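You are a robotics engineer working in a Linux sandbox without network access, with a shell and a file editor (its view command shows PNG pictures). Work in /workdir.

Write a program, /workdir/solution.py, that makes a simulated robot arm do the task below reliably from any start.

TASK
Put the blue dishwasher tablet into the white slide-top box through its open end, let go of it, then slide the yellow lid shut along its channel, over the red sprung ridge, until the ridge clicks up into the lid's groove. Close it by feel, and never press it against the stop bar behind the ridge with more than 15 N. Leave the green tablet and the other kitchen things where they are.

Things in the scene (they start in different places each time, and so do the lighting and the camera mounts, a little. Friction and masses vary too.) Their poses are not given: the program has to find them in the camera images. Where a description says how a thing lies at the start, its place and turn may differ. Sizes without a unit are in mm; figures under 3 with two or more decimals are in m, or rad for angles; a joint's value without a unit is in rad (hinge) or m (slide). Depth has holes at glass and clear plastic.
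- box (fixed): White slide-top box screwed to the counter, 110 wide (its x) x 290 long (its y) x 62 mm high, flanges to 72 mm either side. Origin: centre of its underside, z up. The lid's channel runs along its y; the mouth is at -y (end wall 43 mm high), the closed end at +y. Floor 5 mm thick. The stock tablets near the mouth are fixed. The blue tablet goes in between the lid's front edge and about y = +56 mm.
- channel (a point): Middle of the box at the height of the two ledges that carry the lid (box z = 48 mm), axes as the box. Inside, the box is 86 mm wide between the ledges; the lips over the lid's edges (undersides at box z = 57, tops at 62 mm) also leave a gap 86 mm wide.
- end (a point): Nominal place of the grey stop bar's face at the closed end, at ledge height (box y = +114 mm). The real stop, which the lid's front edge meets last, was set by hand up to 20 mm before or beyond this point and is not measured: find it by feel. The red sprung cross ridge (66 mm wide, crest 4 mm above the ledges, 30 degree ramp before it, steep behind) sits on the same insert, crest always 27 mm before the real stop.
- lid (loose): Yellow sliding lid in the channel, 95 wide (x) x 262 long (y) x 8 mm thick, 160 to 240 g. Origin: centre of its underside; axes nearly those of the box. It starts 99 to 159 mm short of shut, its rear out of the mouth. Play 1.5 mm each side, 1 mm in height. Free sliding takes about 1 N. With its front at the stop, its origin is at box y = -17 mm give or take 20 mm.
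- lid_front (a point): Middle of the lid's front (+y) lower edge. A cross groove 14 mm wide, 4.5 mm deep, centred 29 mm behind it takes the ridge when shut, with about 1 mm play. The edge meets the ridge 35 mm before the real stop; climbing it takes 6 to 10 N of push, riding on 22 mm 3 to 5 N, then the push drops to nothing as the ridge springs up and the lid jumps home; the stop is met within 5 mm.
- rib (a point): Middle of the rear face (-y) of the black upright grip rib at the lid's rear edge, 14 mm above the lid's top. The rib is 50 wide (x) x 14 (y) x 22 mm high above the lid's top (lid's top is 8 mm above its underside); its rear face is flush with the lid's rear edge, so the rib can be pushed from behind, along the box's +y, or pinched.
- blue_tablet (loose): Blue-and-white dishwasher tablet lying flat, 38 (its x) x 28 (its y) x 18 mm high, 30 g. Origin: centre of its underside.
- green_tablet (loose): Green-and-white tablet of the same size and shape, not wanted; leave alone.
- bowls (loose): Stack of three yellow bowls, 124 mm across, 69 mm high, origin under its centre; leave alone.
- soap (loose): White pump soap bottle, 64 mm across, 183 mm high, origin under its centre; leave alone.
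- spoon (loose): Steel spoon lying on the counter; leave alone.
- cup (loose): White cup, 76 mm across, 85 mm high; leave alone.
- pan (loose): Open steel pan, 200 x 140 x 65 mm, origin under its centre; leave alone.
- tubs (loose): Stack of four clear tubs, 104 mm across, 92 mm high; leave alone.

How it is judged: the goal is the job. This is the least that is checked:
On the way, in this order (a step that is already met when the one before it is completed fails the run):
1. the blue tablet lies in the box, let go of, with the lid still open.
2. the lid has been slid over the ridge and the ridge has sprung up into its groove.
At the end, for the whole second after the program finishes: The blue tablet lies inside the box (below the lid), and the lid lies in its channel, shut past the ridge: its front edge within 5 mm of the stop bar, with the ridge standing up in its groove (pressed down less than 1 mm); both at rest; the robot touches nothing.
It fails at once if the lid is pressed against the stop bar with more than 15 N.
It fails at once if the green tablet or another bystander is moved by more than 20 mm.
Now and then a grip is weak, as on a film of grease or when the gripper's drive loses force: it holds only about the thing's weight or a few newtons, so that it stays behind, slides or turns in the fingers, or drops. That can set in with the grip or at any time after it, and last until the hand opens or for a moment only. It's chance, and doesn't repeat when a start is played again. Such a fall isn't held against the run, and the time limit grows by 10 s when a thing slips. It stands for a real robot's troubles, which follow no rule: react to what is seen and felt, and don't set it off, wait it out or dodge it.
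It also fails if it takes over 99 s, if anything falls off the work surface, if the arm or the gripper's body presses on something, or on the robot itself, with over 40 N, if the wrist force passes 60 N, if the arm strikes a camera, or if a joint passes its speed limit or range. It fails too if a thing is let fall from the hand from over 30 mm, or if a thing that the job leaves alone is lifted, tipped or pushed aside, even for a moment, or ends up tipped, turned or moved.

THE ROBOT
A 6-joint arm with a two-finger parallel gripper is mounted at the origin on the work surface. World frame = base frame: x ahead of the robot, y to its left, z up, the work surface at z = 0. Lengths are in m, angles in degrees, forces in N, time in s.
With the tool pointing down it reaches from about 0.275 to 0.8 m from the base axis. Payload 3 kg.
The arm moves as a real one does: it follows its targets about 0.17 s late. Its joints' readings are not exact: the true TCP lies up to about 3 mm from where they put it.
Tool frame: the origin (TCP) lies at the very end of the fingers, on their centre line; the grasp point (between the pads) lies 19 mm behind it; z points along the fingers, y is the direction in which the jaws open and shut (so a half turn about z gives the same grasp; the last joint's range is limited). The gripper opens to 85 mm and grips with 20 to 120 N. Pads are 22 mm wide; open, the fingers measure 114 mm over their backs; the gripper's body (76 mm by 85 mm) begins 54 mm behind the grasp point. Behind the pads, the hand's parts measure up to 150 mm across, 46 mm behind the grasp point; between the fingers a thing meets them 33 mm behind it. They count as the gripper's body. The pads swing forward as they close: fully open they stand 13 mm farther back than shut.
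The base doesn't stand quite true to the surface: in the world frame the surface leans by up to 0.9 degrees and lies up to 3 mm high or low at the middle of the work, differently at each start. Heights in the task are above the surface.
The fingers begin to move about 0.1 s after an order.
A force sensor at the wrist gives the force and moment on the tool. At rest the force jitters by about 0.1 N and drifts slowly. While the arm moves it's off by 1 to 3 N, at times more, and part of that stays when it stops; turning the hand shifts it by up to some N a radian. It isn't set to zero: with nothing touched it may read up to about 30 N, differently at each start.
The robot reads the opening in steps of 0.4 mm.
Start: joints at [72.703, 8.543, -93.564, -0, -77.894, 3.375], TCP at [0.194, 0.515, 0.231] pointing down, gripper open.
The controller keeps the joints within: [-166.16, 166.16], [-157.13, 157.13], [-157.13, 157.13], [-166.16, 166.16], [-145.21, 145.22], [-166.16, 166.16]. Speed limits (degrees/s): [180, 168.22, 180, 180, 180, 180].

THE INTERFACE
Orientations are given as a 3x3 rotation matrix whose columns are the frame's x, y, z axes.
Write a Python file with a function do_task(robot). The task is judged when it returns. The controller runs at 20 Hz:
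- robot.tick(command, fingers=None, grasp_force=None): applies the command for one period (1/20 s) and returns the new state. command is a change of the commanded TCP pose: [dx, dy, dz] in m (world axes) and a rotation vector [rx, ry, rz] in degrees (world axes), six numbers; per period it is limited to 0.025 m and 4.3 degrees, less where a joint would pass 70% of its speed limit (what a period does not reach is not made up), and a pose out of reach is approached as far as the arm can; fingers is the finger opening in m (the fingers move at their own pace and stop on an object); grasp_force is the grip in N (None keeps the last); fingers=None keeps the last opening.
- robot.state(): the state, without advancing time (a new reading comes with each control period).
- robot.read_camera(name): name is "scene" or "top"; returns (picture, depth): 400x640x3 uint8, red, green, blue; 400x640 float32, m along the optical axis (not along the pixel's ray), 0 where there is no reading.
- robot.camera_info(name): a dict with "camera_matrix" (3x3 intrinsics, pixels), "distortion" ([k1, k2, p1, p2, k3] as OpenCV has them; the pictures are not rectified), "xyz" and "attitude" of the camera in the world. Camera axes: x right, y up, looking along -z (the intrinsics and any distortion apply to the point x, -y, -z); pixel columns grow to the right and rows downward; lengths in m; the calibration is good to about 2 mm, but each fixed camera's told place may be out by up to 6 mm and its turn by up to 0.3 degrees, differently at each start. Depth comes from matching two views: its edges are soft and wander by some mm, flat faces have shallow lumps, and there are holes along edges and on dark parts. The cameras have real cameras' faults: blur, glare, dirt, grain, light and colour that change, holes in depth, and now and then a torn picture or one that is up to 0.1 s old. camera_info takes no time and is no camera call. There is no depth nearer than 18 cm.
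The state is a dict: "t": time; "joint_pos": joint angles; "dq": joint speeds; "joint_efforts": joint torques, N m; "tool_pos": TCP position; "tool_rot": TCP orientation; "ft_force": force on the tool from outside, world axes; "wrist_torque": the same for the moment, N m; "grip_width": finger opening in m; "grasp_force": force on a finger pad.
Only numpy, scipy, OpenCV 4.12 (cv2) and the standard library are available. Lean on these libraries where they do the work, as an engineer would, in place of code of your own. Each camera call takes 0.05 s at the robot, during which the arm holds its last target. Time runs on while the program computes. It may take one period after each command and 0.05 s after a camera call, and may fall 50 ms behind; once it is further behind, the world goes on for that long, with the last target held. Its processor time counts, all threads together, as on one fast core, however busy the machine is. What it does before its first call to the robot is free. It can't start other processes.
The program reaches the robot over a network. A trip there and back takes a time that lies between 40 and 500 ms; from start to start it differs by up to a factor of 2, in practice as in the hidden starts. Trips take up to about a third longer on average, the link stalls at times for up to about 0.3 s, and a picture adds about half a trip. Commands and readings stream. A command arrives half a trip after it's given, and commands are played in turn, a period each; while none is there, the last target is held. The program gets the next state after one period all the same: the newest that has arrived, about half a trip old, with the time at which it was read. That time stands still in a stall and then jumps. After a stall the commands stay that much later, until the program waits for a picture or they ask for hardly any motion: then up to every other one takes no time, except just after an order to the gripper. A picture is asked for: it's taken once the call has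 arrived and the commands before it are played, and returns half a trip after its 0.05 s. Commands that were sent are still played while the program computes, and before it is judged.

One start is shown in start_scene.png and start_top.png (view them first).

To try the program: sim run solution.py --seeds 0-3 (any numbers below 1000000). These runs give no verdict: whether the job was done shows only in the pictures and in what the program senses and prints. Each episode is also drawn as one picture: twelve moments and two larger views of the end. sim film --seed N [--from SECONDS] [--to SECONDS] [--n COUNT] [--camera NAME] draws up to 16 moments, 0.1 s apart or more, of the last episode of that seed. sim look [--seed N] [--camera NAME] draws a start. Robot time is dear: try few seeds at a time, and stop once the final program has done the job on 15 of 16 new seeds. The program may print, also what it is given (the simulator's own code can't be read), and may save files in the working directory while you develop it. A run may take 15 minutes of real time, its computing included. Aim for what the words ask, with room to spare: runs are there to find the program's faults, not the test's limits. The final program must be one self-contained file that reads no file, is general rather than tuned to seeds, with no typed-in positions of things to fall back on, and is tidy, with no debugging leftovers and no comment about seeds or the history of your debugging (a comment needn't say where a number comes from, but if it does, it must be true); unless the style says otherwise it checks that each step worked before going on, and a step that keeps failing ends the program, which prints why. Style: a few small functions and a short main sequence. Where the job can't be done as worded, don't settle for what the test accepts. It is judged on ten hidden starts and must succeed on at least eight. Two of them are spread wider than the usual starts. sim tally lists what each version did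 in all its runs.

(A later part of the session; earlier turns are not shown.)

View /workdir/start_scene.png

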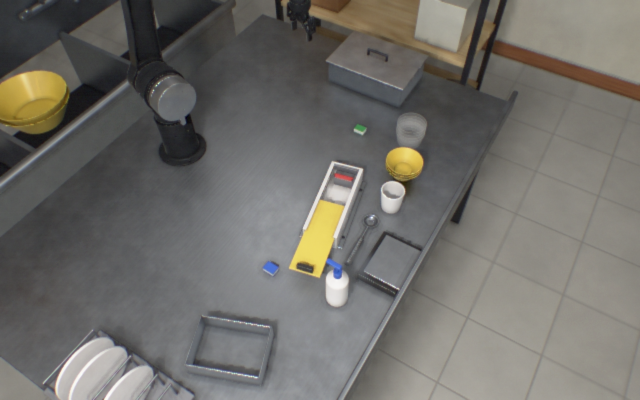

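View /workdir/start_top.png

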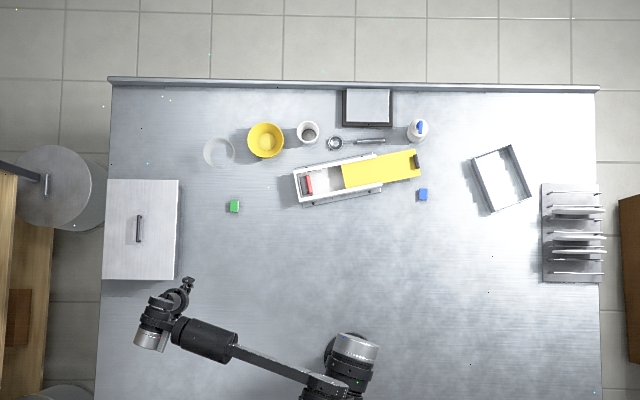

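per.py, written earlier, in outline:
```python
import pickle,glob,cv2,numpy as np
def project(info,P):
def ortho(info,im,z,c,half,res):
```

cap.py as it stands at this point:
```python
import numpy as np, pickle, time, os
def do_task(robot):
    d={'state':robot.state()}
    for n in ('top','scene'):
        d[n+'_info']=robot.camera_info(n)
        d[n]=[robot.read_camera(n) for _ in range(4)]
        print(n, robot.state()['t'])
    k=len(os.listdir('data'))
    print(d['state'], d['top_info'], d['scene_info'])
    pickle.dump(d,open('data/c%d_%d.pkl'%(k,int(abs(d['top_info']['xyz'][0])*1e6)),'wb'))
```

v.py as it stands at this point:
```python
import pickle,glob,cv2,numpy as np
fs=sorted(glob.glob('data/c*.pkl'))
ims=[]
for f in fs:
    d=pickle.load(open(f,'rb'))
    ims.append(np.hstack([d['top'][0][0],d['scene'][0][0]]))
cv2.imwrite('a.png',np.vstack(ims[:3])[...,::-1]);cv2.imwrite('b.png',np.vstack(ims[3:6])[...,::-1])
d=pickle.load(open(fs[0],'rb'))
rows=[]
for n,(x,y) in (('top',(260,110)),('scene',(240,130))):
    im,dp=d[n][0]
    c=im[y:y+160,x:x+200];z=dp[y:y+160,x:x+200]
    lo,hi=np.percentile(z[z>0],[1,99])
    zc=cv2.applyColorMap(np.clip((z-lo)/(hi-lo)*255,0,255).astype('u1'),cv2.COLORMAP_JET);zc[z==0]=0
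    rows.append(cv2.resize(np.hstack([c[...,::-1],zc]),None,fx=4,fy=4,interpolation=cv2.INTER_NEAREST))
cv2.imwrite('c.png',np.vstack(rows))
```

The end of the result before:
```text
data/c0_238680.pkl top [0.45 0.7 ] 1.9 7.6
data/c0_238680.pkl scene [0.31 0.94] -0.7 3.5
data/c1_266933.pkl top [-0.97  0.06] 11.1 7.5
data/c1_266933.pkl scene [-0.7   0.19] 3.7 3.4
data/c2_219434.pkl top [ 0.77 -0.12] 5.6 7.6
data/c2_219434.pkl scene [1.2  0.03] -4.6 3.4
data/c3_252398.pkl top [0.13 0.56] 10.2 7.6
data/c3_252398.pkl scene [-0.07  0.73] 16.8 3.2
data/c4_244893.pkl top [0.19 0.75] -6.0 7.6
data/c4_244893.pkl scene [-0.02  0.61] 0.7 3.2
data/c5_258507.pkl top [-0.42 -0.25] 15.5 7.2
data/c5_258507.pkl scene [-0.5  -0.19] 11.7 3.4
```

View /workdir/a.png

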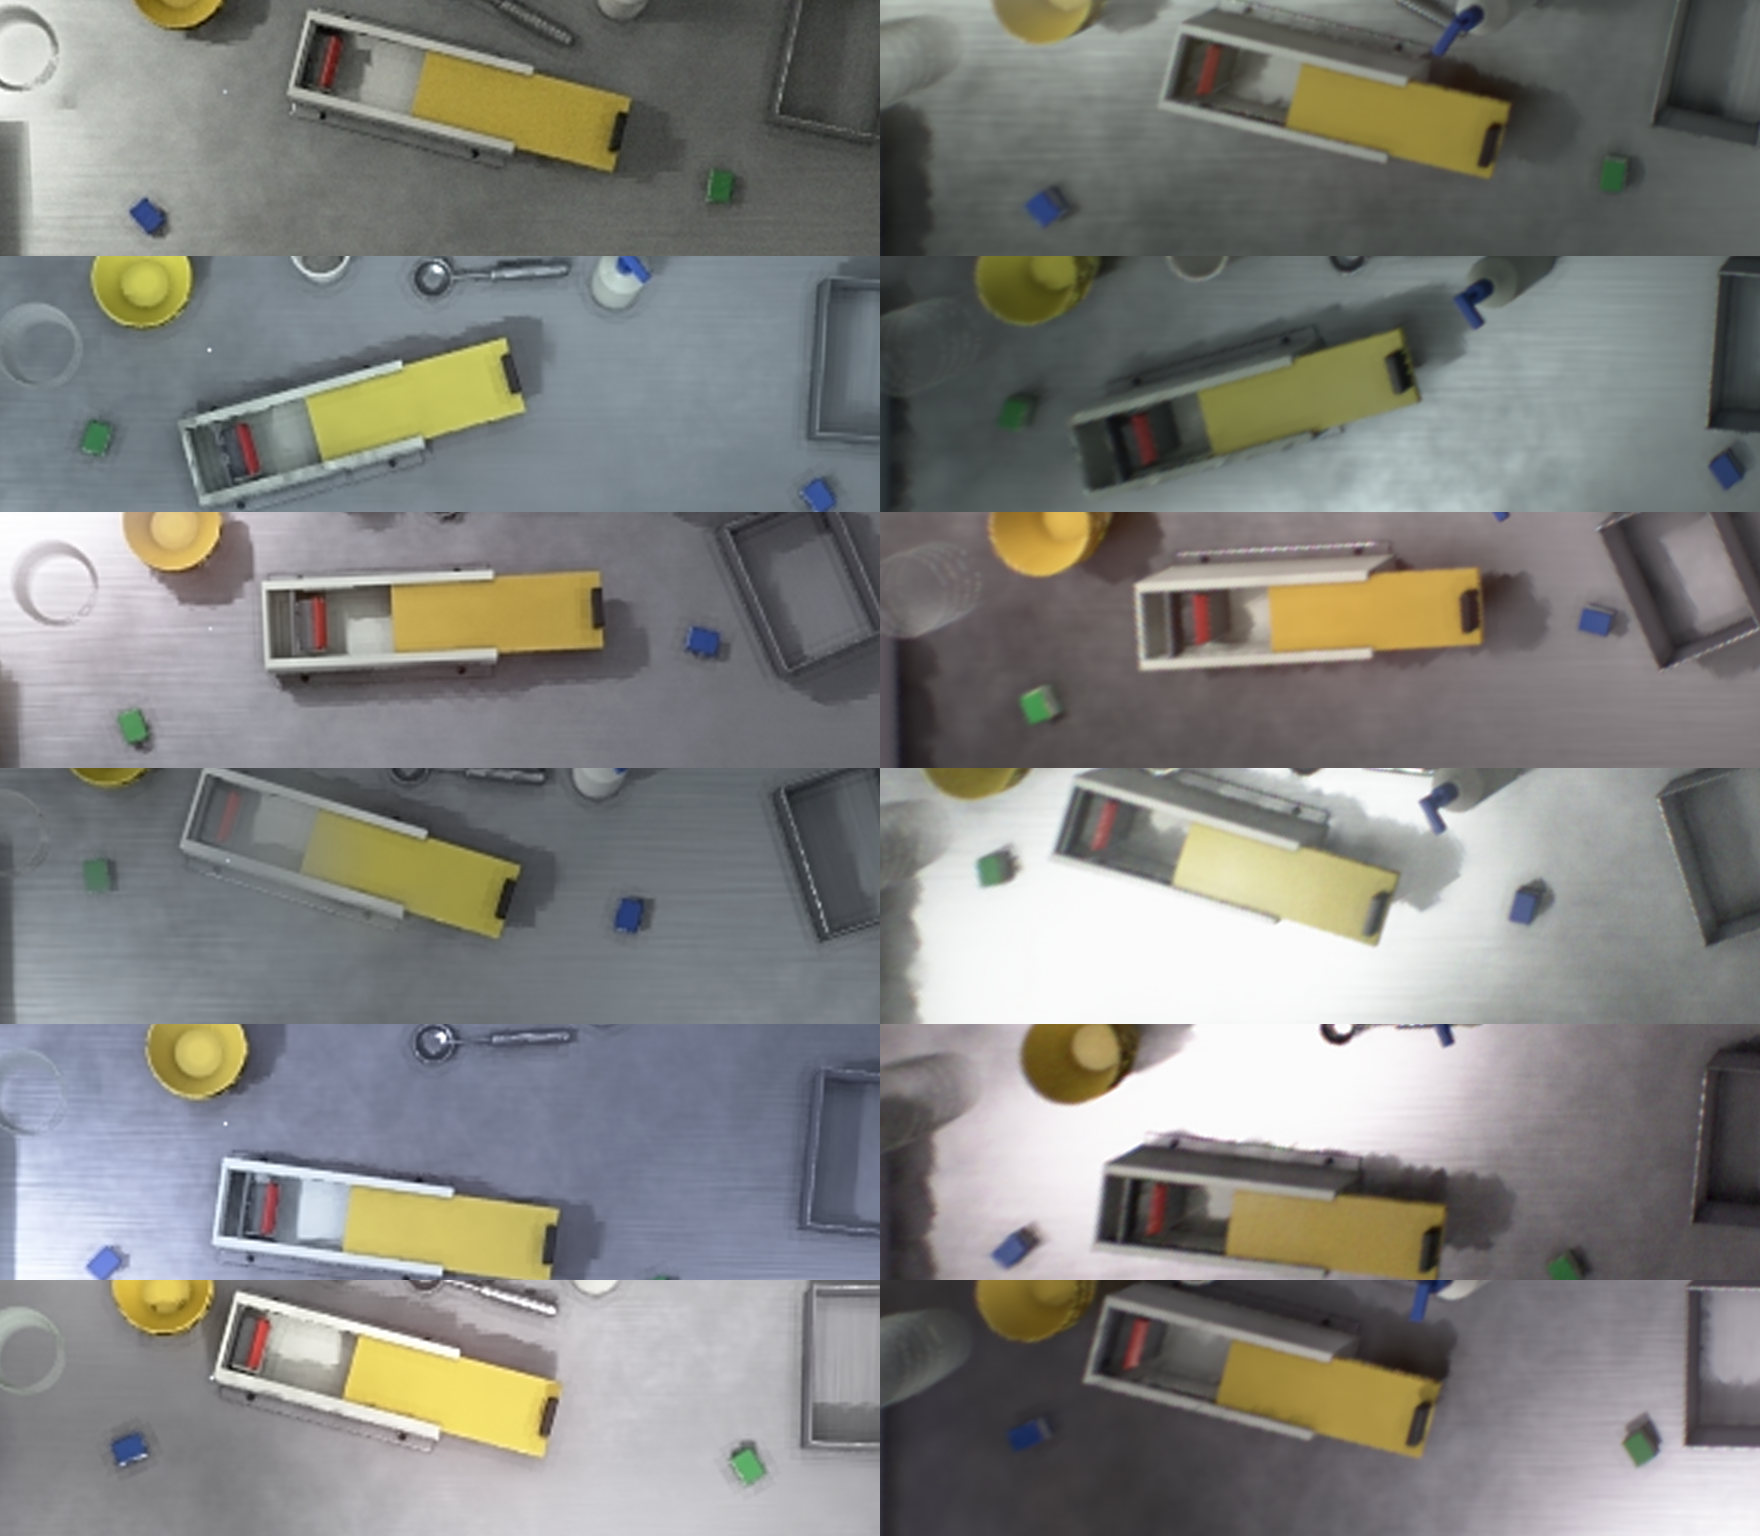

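```bash
cd /workdir; cat > ex1.py <<'E'
import numpy as np, cv2, pickle
from scipy.spatial.transform import Rotation as Rot
def project(info,P):
    R=np.diag([1,-1,-1])@info['attitude'].T
    q=(P.reshape(-1,3)-info['xyz'])@R.T
    u=q[:,:2]/q[:,2:]; u=u*(1+info['distortion'][0]*(u**2).sum(1,keepdims=True))
    K=info['camera_matrix']
    return (u*np.diag(K)[:2]+K[:2,2]).reshape(P.shape[:-1]+(2,))
def lid(info,im):
    X,Y=np.meshgrid(np.arange(.25,.8,.002),np.arange(-.5,.5,.002))
    uv=project(info,np.dstack([X,Y,np.full_like(X,.056)])).astype('f4')
    o=cv2.remap(im.astype('f4'),uv[...,0],uv[...,1],1)
    m=(np.minimum(o[...,0],o[...,1])-o[...,2]>25).astype('u1')
    c=max(cv2.findContours(m,0,2)[0],key=cv2.contourArea)
    (x,y),(w,h),a=cv2.minAreaRect(c)
    a=np.radians(a+(90 if h>w else 0)); d=np.array([np.cos(a),np.sin(a),0]); d*=np.sign(d[1])
    print(w*2,h*2)
    return np.array([.25+x*.002,-.5+y*.002,0]),d
def down(j):
    z=np.array([0,0,-1.]); return np.c_[np.cross(j,z),j,z]
class Arm:
    def __init__(s,r):
        s.r=r;s.s=r.state();s.p=s.s['tool_pos'].copy();s.R=s.s['tool_rot'].copy();s.log=[];s.tag=''
    def tick(s,p,R=None,**k):
        R=s.R if R is None else R
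        s.s=s.r.tick(np.r_[p-s.p,Rot.from_matrix(R@s.R.T).as_rotvec(degrees=True)],**k);s.p=p.copy();s.R=R
        s.log.append((s.tag,p.copy(),s.s))
    def wait(s,n,**k):
        for i in range(n): s.tick(s.p,**k)
    def move(s,p,R=None,v=.25,w=14):
        R=s.R if R is None else R
        p0,R0=s.p.copy(),s.R.copy();rv=Rot.from_matrix(R@R0.T).as_rotvec()
        n=int(max(np.linalg.norm(p-p0)/v,np.degrees(np.linalg.norm(rv))/45,.4)*20*1.5)
        for i in range(1,n+1):
            u=i/n;u=u*u*(3-2*u); s.tick(p0+(p-p0)*u,Rot.from_rotvec(rv*u).as_matrix()@R0)
        s.wait(w)
        print(s.tag,'t',s.s['t'],'err',((s.s['tool_pos']-p)*1e3).round(1),s.s['joint_pos'].round(0),s.s['ft_force'].round(1))
def do_task(robot):
    A=Arm(robot);info={n:robot.camera_info(n) for n in('top','scene')};pics=[]
    def snap():
        pics.append((A.s,{n:[robot.read_camera(n) for _ in range(2)] for n in info}))
    snap()
    c,d=lid(info['top'],pics[0][1]['top'][0][0]); e=np.array([d[1],-d[0],0]);Z=np.array([0,0,1.])
    A.wait(1,fingers=0.,grasp_force=40)
    R0=down(-d)
    A.move(c+.25*Z,R0)
    Rt=Rot.from_rotvec(-d*np.radians(45)).as_matrix()@R0
    A.move(c+.095*Z+.03*d,Rt);snap()
    A.wait(20,fingers=.05);snap()
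    A.wait(20,fingers=.028);snap()
    A.wait(20,fingers=.0)
    A.move(c+.15*Z,R0)
    A.move(c+.15*Z-.18*e,R0)
    A.move(c+.02*Z-.18*e,R0)
    A.tag='table';f0=A.s['ft_force']
    for i in range(400):
        A.tick(A.p-Z*.00015)
        if (A.s['ft_force']-f0)[2]>3:break
    A.wait(20);A.tag=''
    A.move(c+.15*Z-.18*e,R0)
    Rp=Rot.from_rotvec(e*np.radians(15)).as_matrix()@R0
    A.move(c+.15*Z-.165*d,Rp)
    A.move(c+.062*Z-.165*d,Rp);snap()
    A.tag='push';f0=A.s['ft_force'];p0=A.p.copy();hit=None
    for i in range(1100):
        s=(A.p-p0)@d;f=-(A.s['ft_force']-f0)@d
        A.tick(A.p+d*(.001 if s<.07 else .0002))
        if hit is None and f>4.5: hit=(A.s['tool_pos']-p0)@d
        if f>12 or s>.21 or (hit and s>hit+.025 and f>7) or (hit and s>hit+.04):break
    A.wait(15);A.tag='back';A.move(A.p-.02*d);snap()
    A.move(A.p+.15*Z);snap()
    pickle.dump(dict(info=info,pics=pics,log=A.log,c=c,d=d),open('data/ex1.pkl','wb'))
E
sim run ex1.py --seeds 3; ls pics
```

```text
seed 3: ran (68.88 s, 0.08 s of it while the program computed)
  peaks (forces smoothed over 0.04 s; joint_speed as a share of its limit): {'wrist_N': 27.02, 'joint_speed': 0.48}
  printed:
    99.1803970336914 265.7013854980469
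     t 6.0833 err [0.  0.4 0.6] [ -4.  15. -84.   0. -81.  -7.] [ 2.2 -0.1 -0.1]
     t 8.2833 err [1.  0.3 2. ] [  -5.   -1. -129.   40.   -9.  -46.] [ 2.1 -0.1  0.2]
     t 17.275 err [-0.3  0.   0.1] [ -4.  19. -91.   0. -70.  -7.] [ 2.5 -0.3 -0.3]
     t 19.0333 err [0.3 0.5 0.4] [  -6.   -8. -119.    0.  -68.  -10.] [ 2.3 -0.3  0.2]
     t 20.475 err [0.6 0.1 1.5] [  -6.    4. -125.    0.  -51.  -10.] [ 2.2 -0.2 -0. ]
     t 31.575 err [-0.5  0.3 -0.7] [  -6.   -8. -120.    0.  -68.  -10.] [ 2.5 -0.2  0.3]
     t 33.7333 err [-0.   0.2  1.1] [-25.  32. -74.  13. -82. -31.] [2.3 0.  0.1]
     t 35.0333 err [0.4 0.3 1. ] [-25.  37. -77.  14. -74. -33.] [ 2.4 -0.1  0. ]
    back t 63.2833 err [0.1 0.6 0.6] [-14.  29. -88.  16. -68. -24.] [ 2.5 -0.   0.6]
    back t 66.15 err [-0.2  0.  -0.2] [-14.  21. -81.  14. -83. -20.] [2.5 0.1 0.2]
seed 3 drawn, picture: /workdir/pics/film_7_3.png
1 run
film_7_3.png
```

View /workdir/pics/film_7_3.png

```bash
cd /workdir; cat > v1.py <<'E'
import pickle,cv2,numpy as np
from per import project
D=pickle.load(open('data/ex1.pkl','rb'));d=D['d']
rows=[]
for n in('top','scene'):
  row=[]
  for s,p in D['pics'][1:6]:
    u,v=project(D['info'][n],s['tool_pos']);x,y=int(u)-30,int(v)-35
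    c=cv2.resize(p[n][0][0][y:y+70,x:x+60],None,fx=6,fy=6,interpolation=cv2.INTER_NEAREST).copy()
    cv2.circle(c,(int((u-x+.5)*6),int((v-y+.5)*6)),3,(255,0,0),-1);row.append(c)
  rows.append(np.hstack(row))
cv2.imwrite('a.png',np.vstack(rows)[...,::-1])
L=[l for l in D['log'] if l[0]=='table']
for t,p,s in L[-34:]:print(s['t'],round(p[2]*1e3,2),round(s['tool_pos'][2]*1e3,2),s['ft_force'].round(1))
L=[l for l in D['log'] if l[0]=='push'];p0=L[0][1];f0=L[0][2]['ft_force']
for i,(t,p,s) in enumerate(L):
  if i%8==0 or i>len(L)-75 and i%2==0:print(s['t'],round((p-p0)@d*1e3,2),round((s['tool_pos']-p0)@d*1e3,2),round(-(s['ft_force']-f0)@d,1),(s['ft_force']-f0).round(1),s['grip_width'])
E
python3 v1.py
```

View /workdir/a.png

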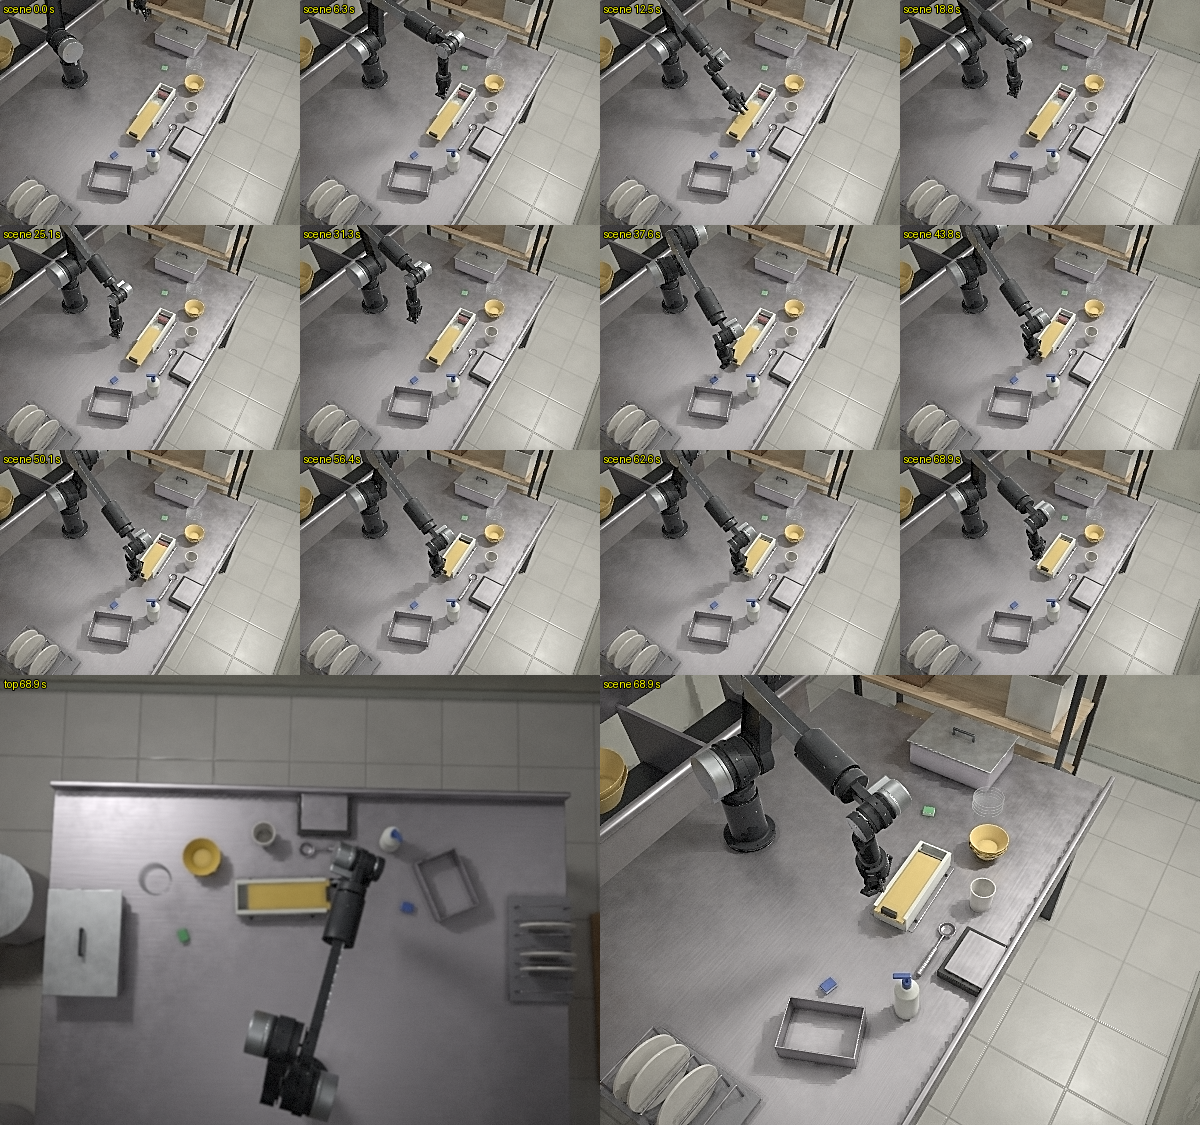

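```text
28.3333 -3.55 -1.87 [ 2.3 -0.3  0.2]
28.3833 -3.7 -2.02 [ 2.4 -0.3  0.1]
28.4333 -3.85 -2.16 [ 2.4 -0.2  0.1]
28.4833 -4.0 -2.3 [ 2.4 -0.1  0.1]
28.525 -4.15 -2.42 [ 2.4 -0.1  0. ]
28.5833 -4.3 -2.55 [ 2.4 -0.2 -0. ]
28.6333 -4.45 -2.69 [ 2.4 -0.2 -0.1]
28.6833 -4.6 -2.83 [ 2.4 -0.1  0.1]
28.7333 -4.75 -2.97 [ 2.5 -0.2  0.1]
28.775 -4.9 -3.12 [ 2.5 -0.1  0.1]
28.825 -5.05 -3.25 [ 2.4  0.1 -0. ]
28.8833 -5.2 -3.39 [ 2.5 -0.1 -0. ]
28.9333 -5.35 -3.52 [ 2.3 -0.1  0.3]
28.9667 -5.5 -3.59 [1.6 0.1 4.7]
29.0333 -5.5 -3.64 [1.4 0.3 9.9]
29.0833 -5.5 -3.61 [ 1.4  0.6 11.8]
29.1333 -5.5 -3.66 [ 1.2  0.8 15. ]
29.1833 -5.5 -3.69 [-0.8  1.2 19.7]
29.2167 -5.5 -3.68 [-1.6  1.4 22.2]
29.2833 -5.5 -3.72 [-2.   1.6 25.2]
29.3333 -5.5 -3.72 [-2.   1.5 26. ]
29.3833 -5.5 -3.7 [-2.1  1.6 26.3]
29.4333 -5.5 -3.7 [-1.9  1.6 26.5]
29.475 -5.5 -3.72 [-2.1  1.6 26.6]
29.5333 -5.5 -3.71 [-2.1  1.6 26.6]
29.575 -5.5 -3.71 [-2.2  1.7 26.7]
29.625 -5.5 -3.69 [-2.   1.6 26.6]
29.6833 -5.5 -3.71 [-2.   1.6 26.7]
29.7333 -5.5 -3.71 [-2.1  1.7 26.8]
29.7667 -5.5 -3.69 [-2.   1.6 26.6]
29.825 -5.5 -3.7 [-2.1  1.7 26.7]
29.8833 -5.5 -3.71 [-2.   1.7 26.7]
29.9333 -5.5 -3.69 [-1.9  1.7 26.7]
29.9833 -5.5 -3.71 [-2.   1.6 26.6]
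36.3333 0.0 -1.43 0.0 [0. 0. 0.] 0.0
36.7333 8.0 -0.73 0.0 [ 0. -0. -0.] 0.0
37.1333 16.0 8.34 0.1 [ 0.5 -0.   0.1] 0.0
37.525 24.0 17.19 -0.0 [0.4 0.  0.2] 0.0
37.9333 32.0 25.13 -0.3 [ 0.2  0.3 -0.2] 0.0
38.3333 40.0 32.99 0.6 [-0.  -0.6 -0. ] -0.0
38.7167 48.0 40.73 0.8 [ 0.3 -0.7  0.5] -0.0
39.1333 56.0 49.17 0.7 [ 0.4 -0.7  0.8] -0.0
39.5333 64.0 57.15 0.5 [-0.3 -0.6  0.5] -0.0
39.9333 69.6 65.14 0.6 [-0.2 -0.6  0.3] -0.0
40.3333 71.2 69.99 0.6 [ 0.2 -0.6 -0.1] -0.0
40.7333 72.8 71.57 0.7 [ 0.  -0.7  0.2] -0.0
41.1 74.4 73.07 0.7 [-0.  -0.7  0.4] -0.0
41.5167 76.0 74.75 0.7 [ 0.1 -0.7  0.2] -0.0
41.9333 77.6 76.41 0.7 [-0.  -0.7  0.6] -0.0
42.3333 79.2 78.01 0.6 [ 0.1 -0.6  0.1] -0.0
42.7333 80.8 79.59 0.6 [ 0.1 -0.6  0.3] -0.0
43.1333 82.4 81.2 0.7 [ 0.1 -0.7  0.2] -0.0
43.5333 84.0 82.81 0.4 [ 0.  -0.4  0.2] -0.0
43.9333 85.6 84.38 0.6 [-0.1 -0.6  0.3] -0.0
44.3333 87.2 85.99 0.5 [ 0.2 -0.5  0.4] -0.0
44.7333 88.8 87.61 0.7 [ 0.1 -0.7  0.3] -0.0
45.125 90.4 89.19 0.6 [ 0.  -0.6  0. ] -0.0
45.5333 92.0 90.81 0.5 [-0.  -0.5  0.3] -0.0
45.9167 93.6 92.35 0.5 [ 0.1 -0.5  0.2] -0.0
46.3333 95.2 93.98 0.5 [ 0.1 -0.5  0.2] -0.0
46.7333 96.8 95.62 0.7 [ 0.  -0.7  0.4] -0.0
47.1167 98.4 97.13 0.7 [ 0.2 -0.7  0.2] -0.0
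47.525 100.0 98.75 0.6 [ 0.  -0.6  0.2] -0.0
47.9333 101.6 100.39 0.5 [ 0.4 -0.4  0.3] -0.0
48.3333 103.2 102.02 0.5 [ 0.2 -0.5  0.4] -0.0
48.7333 104.8 103.6 0.4 [-0.1 -0.4  0.4] -0.0
49.1333 106.4 105.21 0.7 [ 0.2 -0.7  0.4] -0.0
49.525 108.0 106.79 0.5 [ 0.  -0.5  0.4] -0.0
49.9333 109.6 108.41 0.7 [ 0.2 -0.7  0.4] -0.0
50.3333 111.2 110.02 0.5 [ 0.1 -0.5  0.2] -0.0
50.725 112.8 111.55 0.6 [ 0.1 -0.6  0.3] -0.0
51.1333 114.4 113.21 0.6 [ 0.2 -0.6  0.5] -0.0
51.5333 116.0 114.81 0.5 [ 0.  -0.5  0.1] -0.0
51.9333 117.6 116.4 0.6 [ 0.2 -0.6  0.3] -0.0
52.3167 119.2 117.83 0.8 [ 0.2 -0.8 -0.2] -0.0
52.7333 120.8 119.19 3.0 [ 0.2 -3.  -0.6] -0.0
53.1333 122.4 120.53 5.7 [ 0.3 -5.7 -0.6] -0.0
53.525 124.0 121.75 6.6 [ 0.6 -6.5 -0.7] -0.0
53.925 125.6 122.99 8.0 [ 0.6 -7.9 -0.6] -0.0
54.3167 127.2 125.81 3.4 [ 0.5 -3.4 -0.6] -0.0
54.7333 128.8 127.71 3.2 [ 0.1 -3.2 -0.4] -0.0
55.1333 130.4 129.08 3.7 [ 0.4 -3.7 -0.6] -0.0
55.5333 132.0 130.67 3.9 [ 0.1 -3.9 -0.3] -0.0
55.9333 133.6 132.6 3.6 [ 0.3 -3.6  0. ] -0.0
56.3333 135.2 134.1 3.9 [ 0.3 -3.8 -0.2] -0.0
56.725 136.8 135.55 3.8 [ 0.4 -3.8  0.1] -0.0
57.1333 138.4 137.1 3.8 [ 0.5 -3.8  0.4] -0.0
57.525 140.0 138.56 3.9 [ 0.4 -3.9  0.9] -0.0
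57.9333 141.6 140.55 3.9 [ 0.5 -3.8  1. ] -0.0
58.3333 143.2 142.07 3.9 [ 0.3 -3.9  1.3] -0.0
58.425 143.6 142.41 3.8 [ 0.2 -3.8  1.1] -0.0
58.5333 144.0 142.81 3.9 [ 0.2 -3.9  1.3] -0.0
58.55 144.4 142.87 3.9 [ 0.3 -3.9  1.5] -0.0
58.7333 144.8 143.56 3.9 [ 0.2 -3.9  1.3] -0.0
58.8333 145.2 143.85 3.7 [ 0.1 -3.7  1.3] -0.0
58.925 145.6 144.11 3.8 [-0.1 -3.8  1.7] -0.0
59.0167 146.0 144.39 3.9 [ 0.3 -3.9  1.8] -0.0
59.125 146.4 144.78 4.0 [ 0.3 -4.   1.7] -0.0
59.2333 146.8 145.22 4.1 [ 0.4 -4.   1.8] -0.0
59.3333 147.2 145.59 4.0 [ 0.3 -4.   1.9] -0.0
59.4167 147.6 145.91 4.1 [ 0.1 -4.1  2. ] -0.0
59.5333 148.0 146.35 4.3 [ 0.2 -4.3  2.2] -0.0
59.6333 148.4 147.24 2.5 [ 0.4 -2.5  1.7] -0.0
59.7333 148.8 147.96 0.9 [-0.1 -0.9  0.7] -0.0
59.8333 149.2 148.61 -0.0 [0.  0.  0.2] 0.0
59.9333 149.6 148.93 -0.2 [-0.   0.2  0.2] 0.0
60.025 150.0 149.11 -0.1 [-0.1  0.1  0.1] 0.0
60.125 150.4 149.34 -0.2 [0.  0.2 0.2] 0.0
60.225 150.8 149.61 -0.1 [ 0.1  0.1 -0. ] 0.0
60.325 151.2 149.91 -0.1 [ 0.1  0.1 -0.2] 0.0
60.4333 151.6 150.29 -0.0 [0. 0. 0.] 0.0
60.5333 152.0 150.67 -0.0 [0.  0.  0.3] 0.0
60.6333 152.4 151.05 -0.2 [ 0.3  0.2 -0.2] 0.0
60.725 152.8 151.42 -0.2 [ 0.3  0.2 -0.1] 0.0
60.8333 153.2 151.75 0.5 [ 0.1 -0.5  0.2] -0.0
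60.9333 153.6 151.95 2.4 [-0.  -2.4  0.3] -0.0
61.0333 154.0 152.09 4.1 [-0.3 -4.2  0.1] -0.0
61.1333 154.4 152.21 6.4 [-0.7 -6.4  0.4] -0.0
61.2333 154.8 152.28 8.0 [-0.7 -8.1  0.2] -0.0
61.3333 154.8 152.34 9.5 [-0.9 -9.6  0.2] -0.0
61.4333 154.8 152.41 11.0 [ -0.8 -11.1   0.3] -0.0
61.5333 154.8 152.5 12.6 [ -1.  -12.7   0.2] -0.0
61.6333 154.8 152.56 13.4 [ -1.  -13.5   0.4] -0.0
61.7167 154.8 152.52 13.5 [ -1.  -13.6   0.4] -0.0
61.8333 154.8 152.52 13.5 [ -1.1 -13.5   0.3] -0.0
61.9333 154.8 152.53 13.5 [ -1.  -13.6   0.4] -0.0
```

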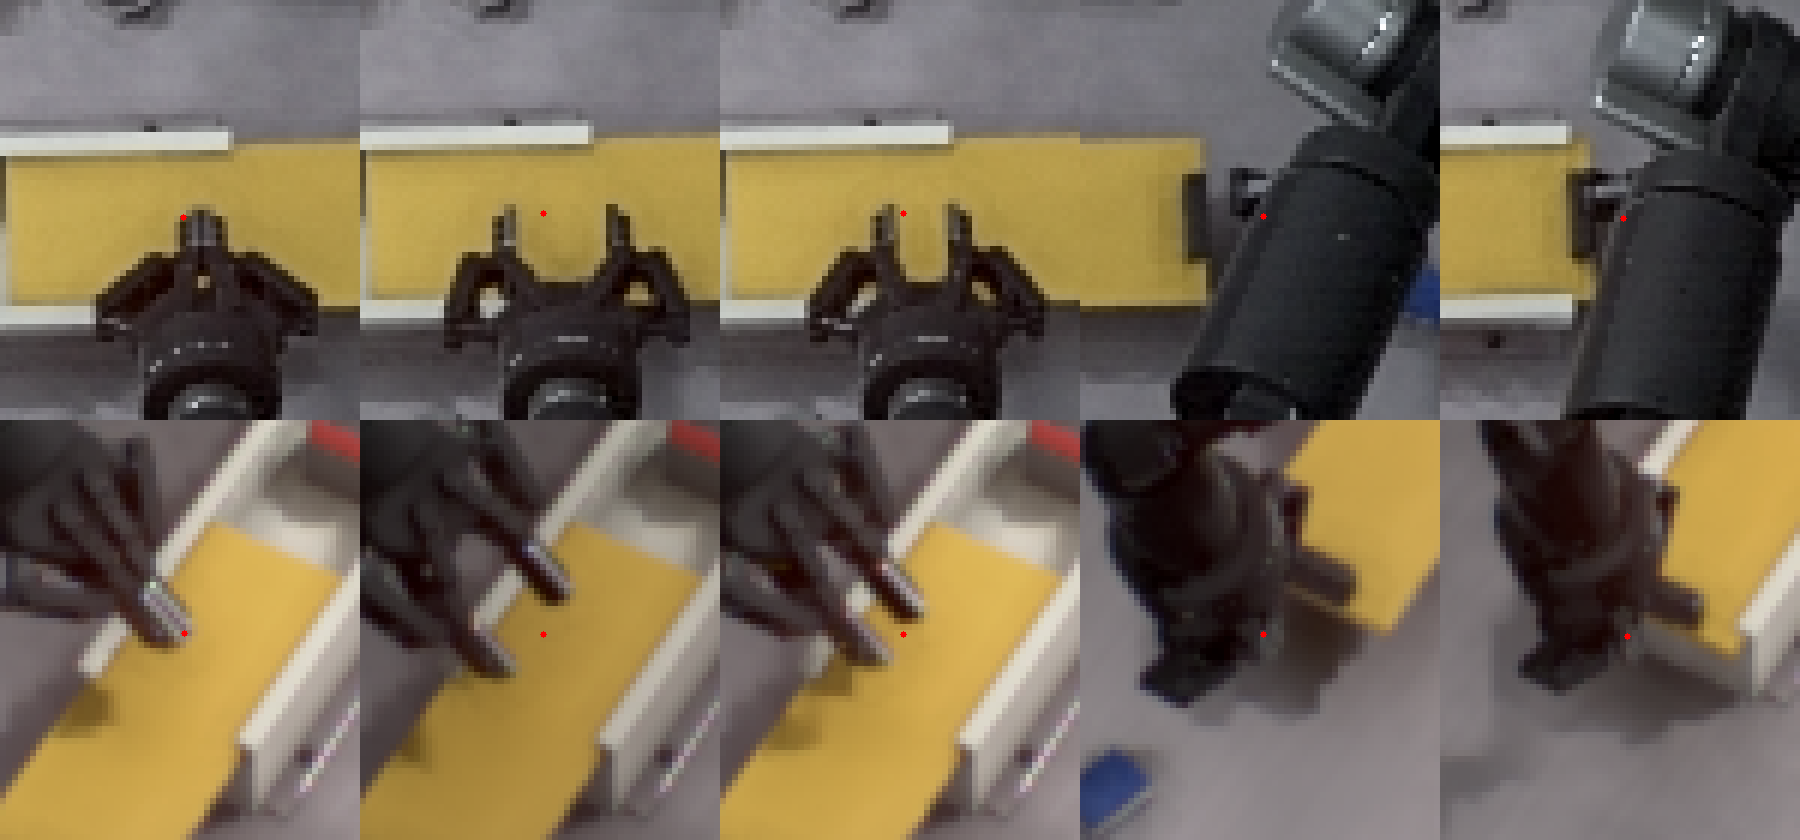

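```bash
cd /workdir; cat > cap.py <<'E'
import pickle
def do_task(robot):
    d={'state':robot.state()}
    for n in ('top','scene'):
        d[n+'_info']=robot.camera_info(n)
        d[n]=[robot.read_camera(n) for _ in range(3)]
    k='data/cx_%d.pkl'%int(abs(d['top_info']['xyz'][0])*1e6)
    print(k)
    pickle.dump(d,open(k,'wb'))
E
sim run cap.py --seeds 6-23 | grep -E "^seed|data" | paste - - ; cat > v.py <<'E'
import pickle,glob,cv2,numpy as np
from per import ortho
ims=[]
for f in sorted(glob.glob('data/cx*.pkl')):
    d=pickle.load(open(f,'rb'))
    o=np.hstack([ortho(d[n+'_info'],d[n][0][0],.03,(.54,0),(.27,.62),.0027) for n in('top','scene')]).copy()
    cv2.putText(o,f[8:-4],(5,15),0,.5,(255,0,0));ims.append(o)
cv2.imwrite('a.png',np.hstack([np.vstack(ims[:9]),np.vstack(ims[9:])])[...,::-1])
E
python3 v.py
```

View /workdir/a.png

```text
seed 6: ran (2.83 s)	    data/cx_299412.pkl
seed 7: ran (3.36 s)	    data/cx_212641.pkl
seed 8: ran (3.13 s)	    data/cx_279884.pkl
seed 9: ran (2.83 s)	    data/cx_271178.pkl
seed 10: ran (3.34 s)	    data/cx_297973.pkl
seed 11: ran (2.77 s)	    data/cx_225778.pkl
seed 12: ran (3.38 s)	    data/cx_227946.pkl
seed 13: ran (3.51 s)	    data/cx_291509.pkl
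seed 14: ran (2.98 s)	    data/cx_247174.pkl
seed 15: ran (3.22 s)	    data/cx_234553.pkl
seed 16: ran (3.23 s)	    data/cx_251164.pkl
seed 17: ran (3.47 s)	    data/cx_263519.pkl
seed 18: ran (3.45 s)	    data/cx_222014.pkl
seed 19: ran (3.41 s)	    data/cx_245401.pkl
seed 20: ran (3.09 s)	    data/cx_243088.pkl
seed 21: ran (2.73 s)	    data/cx_301089.pkl
seed 22: ran (3.01 s)	    data/cx_254585.pkl
seed 23: ran (3.3 s)	    data/cx_243045.pkl
```

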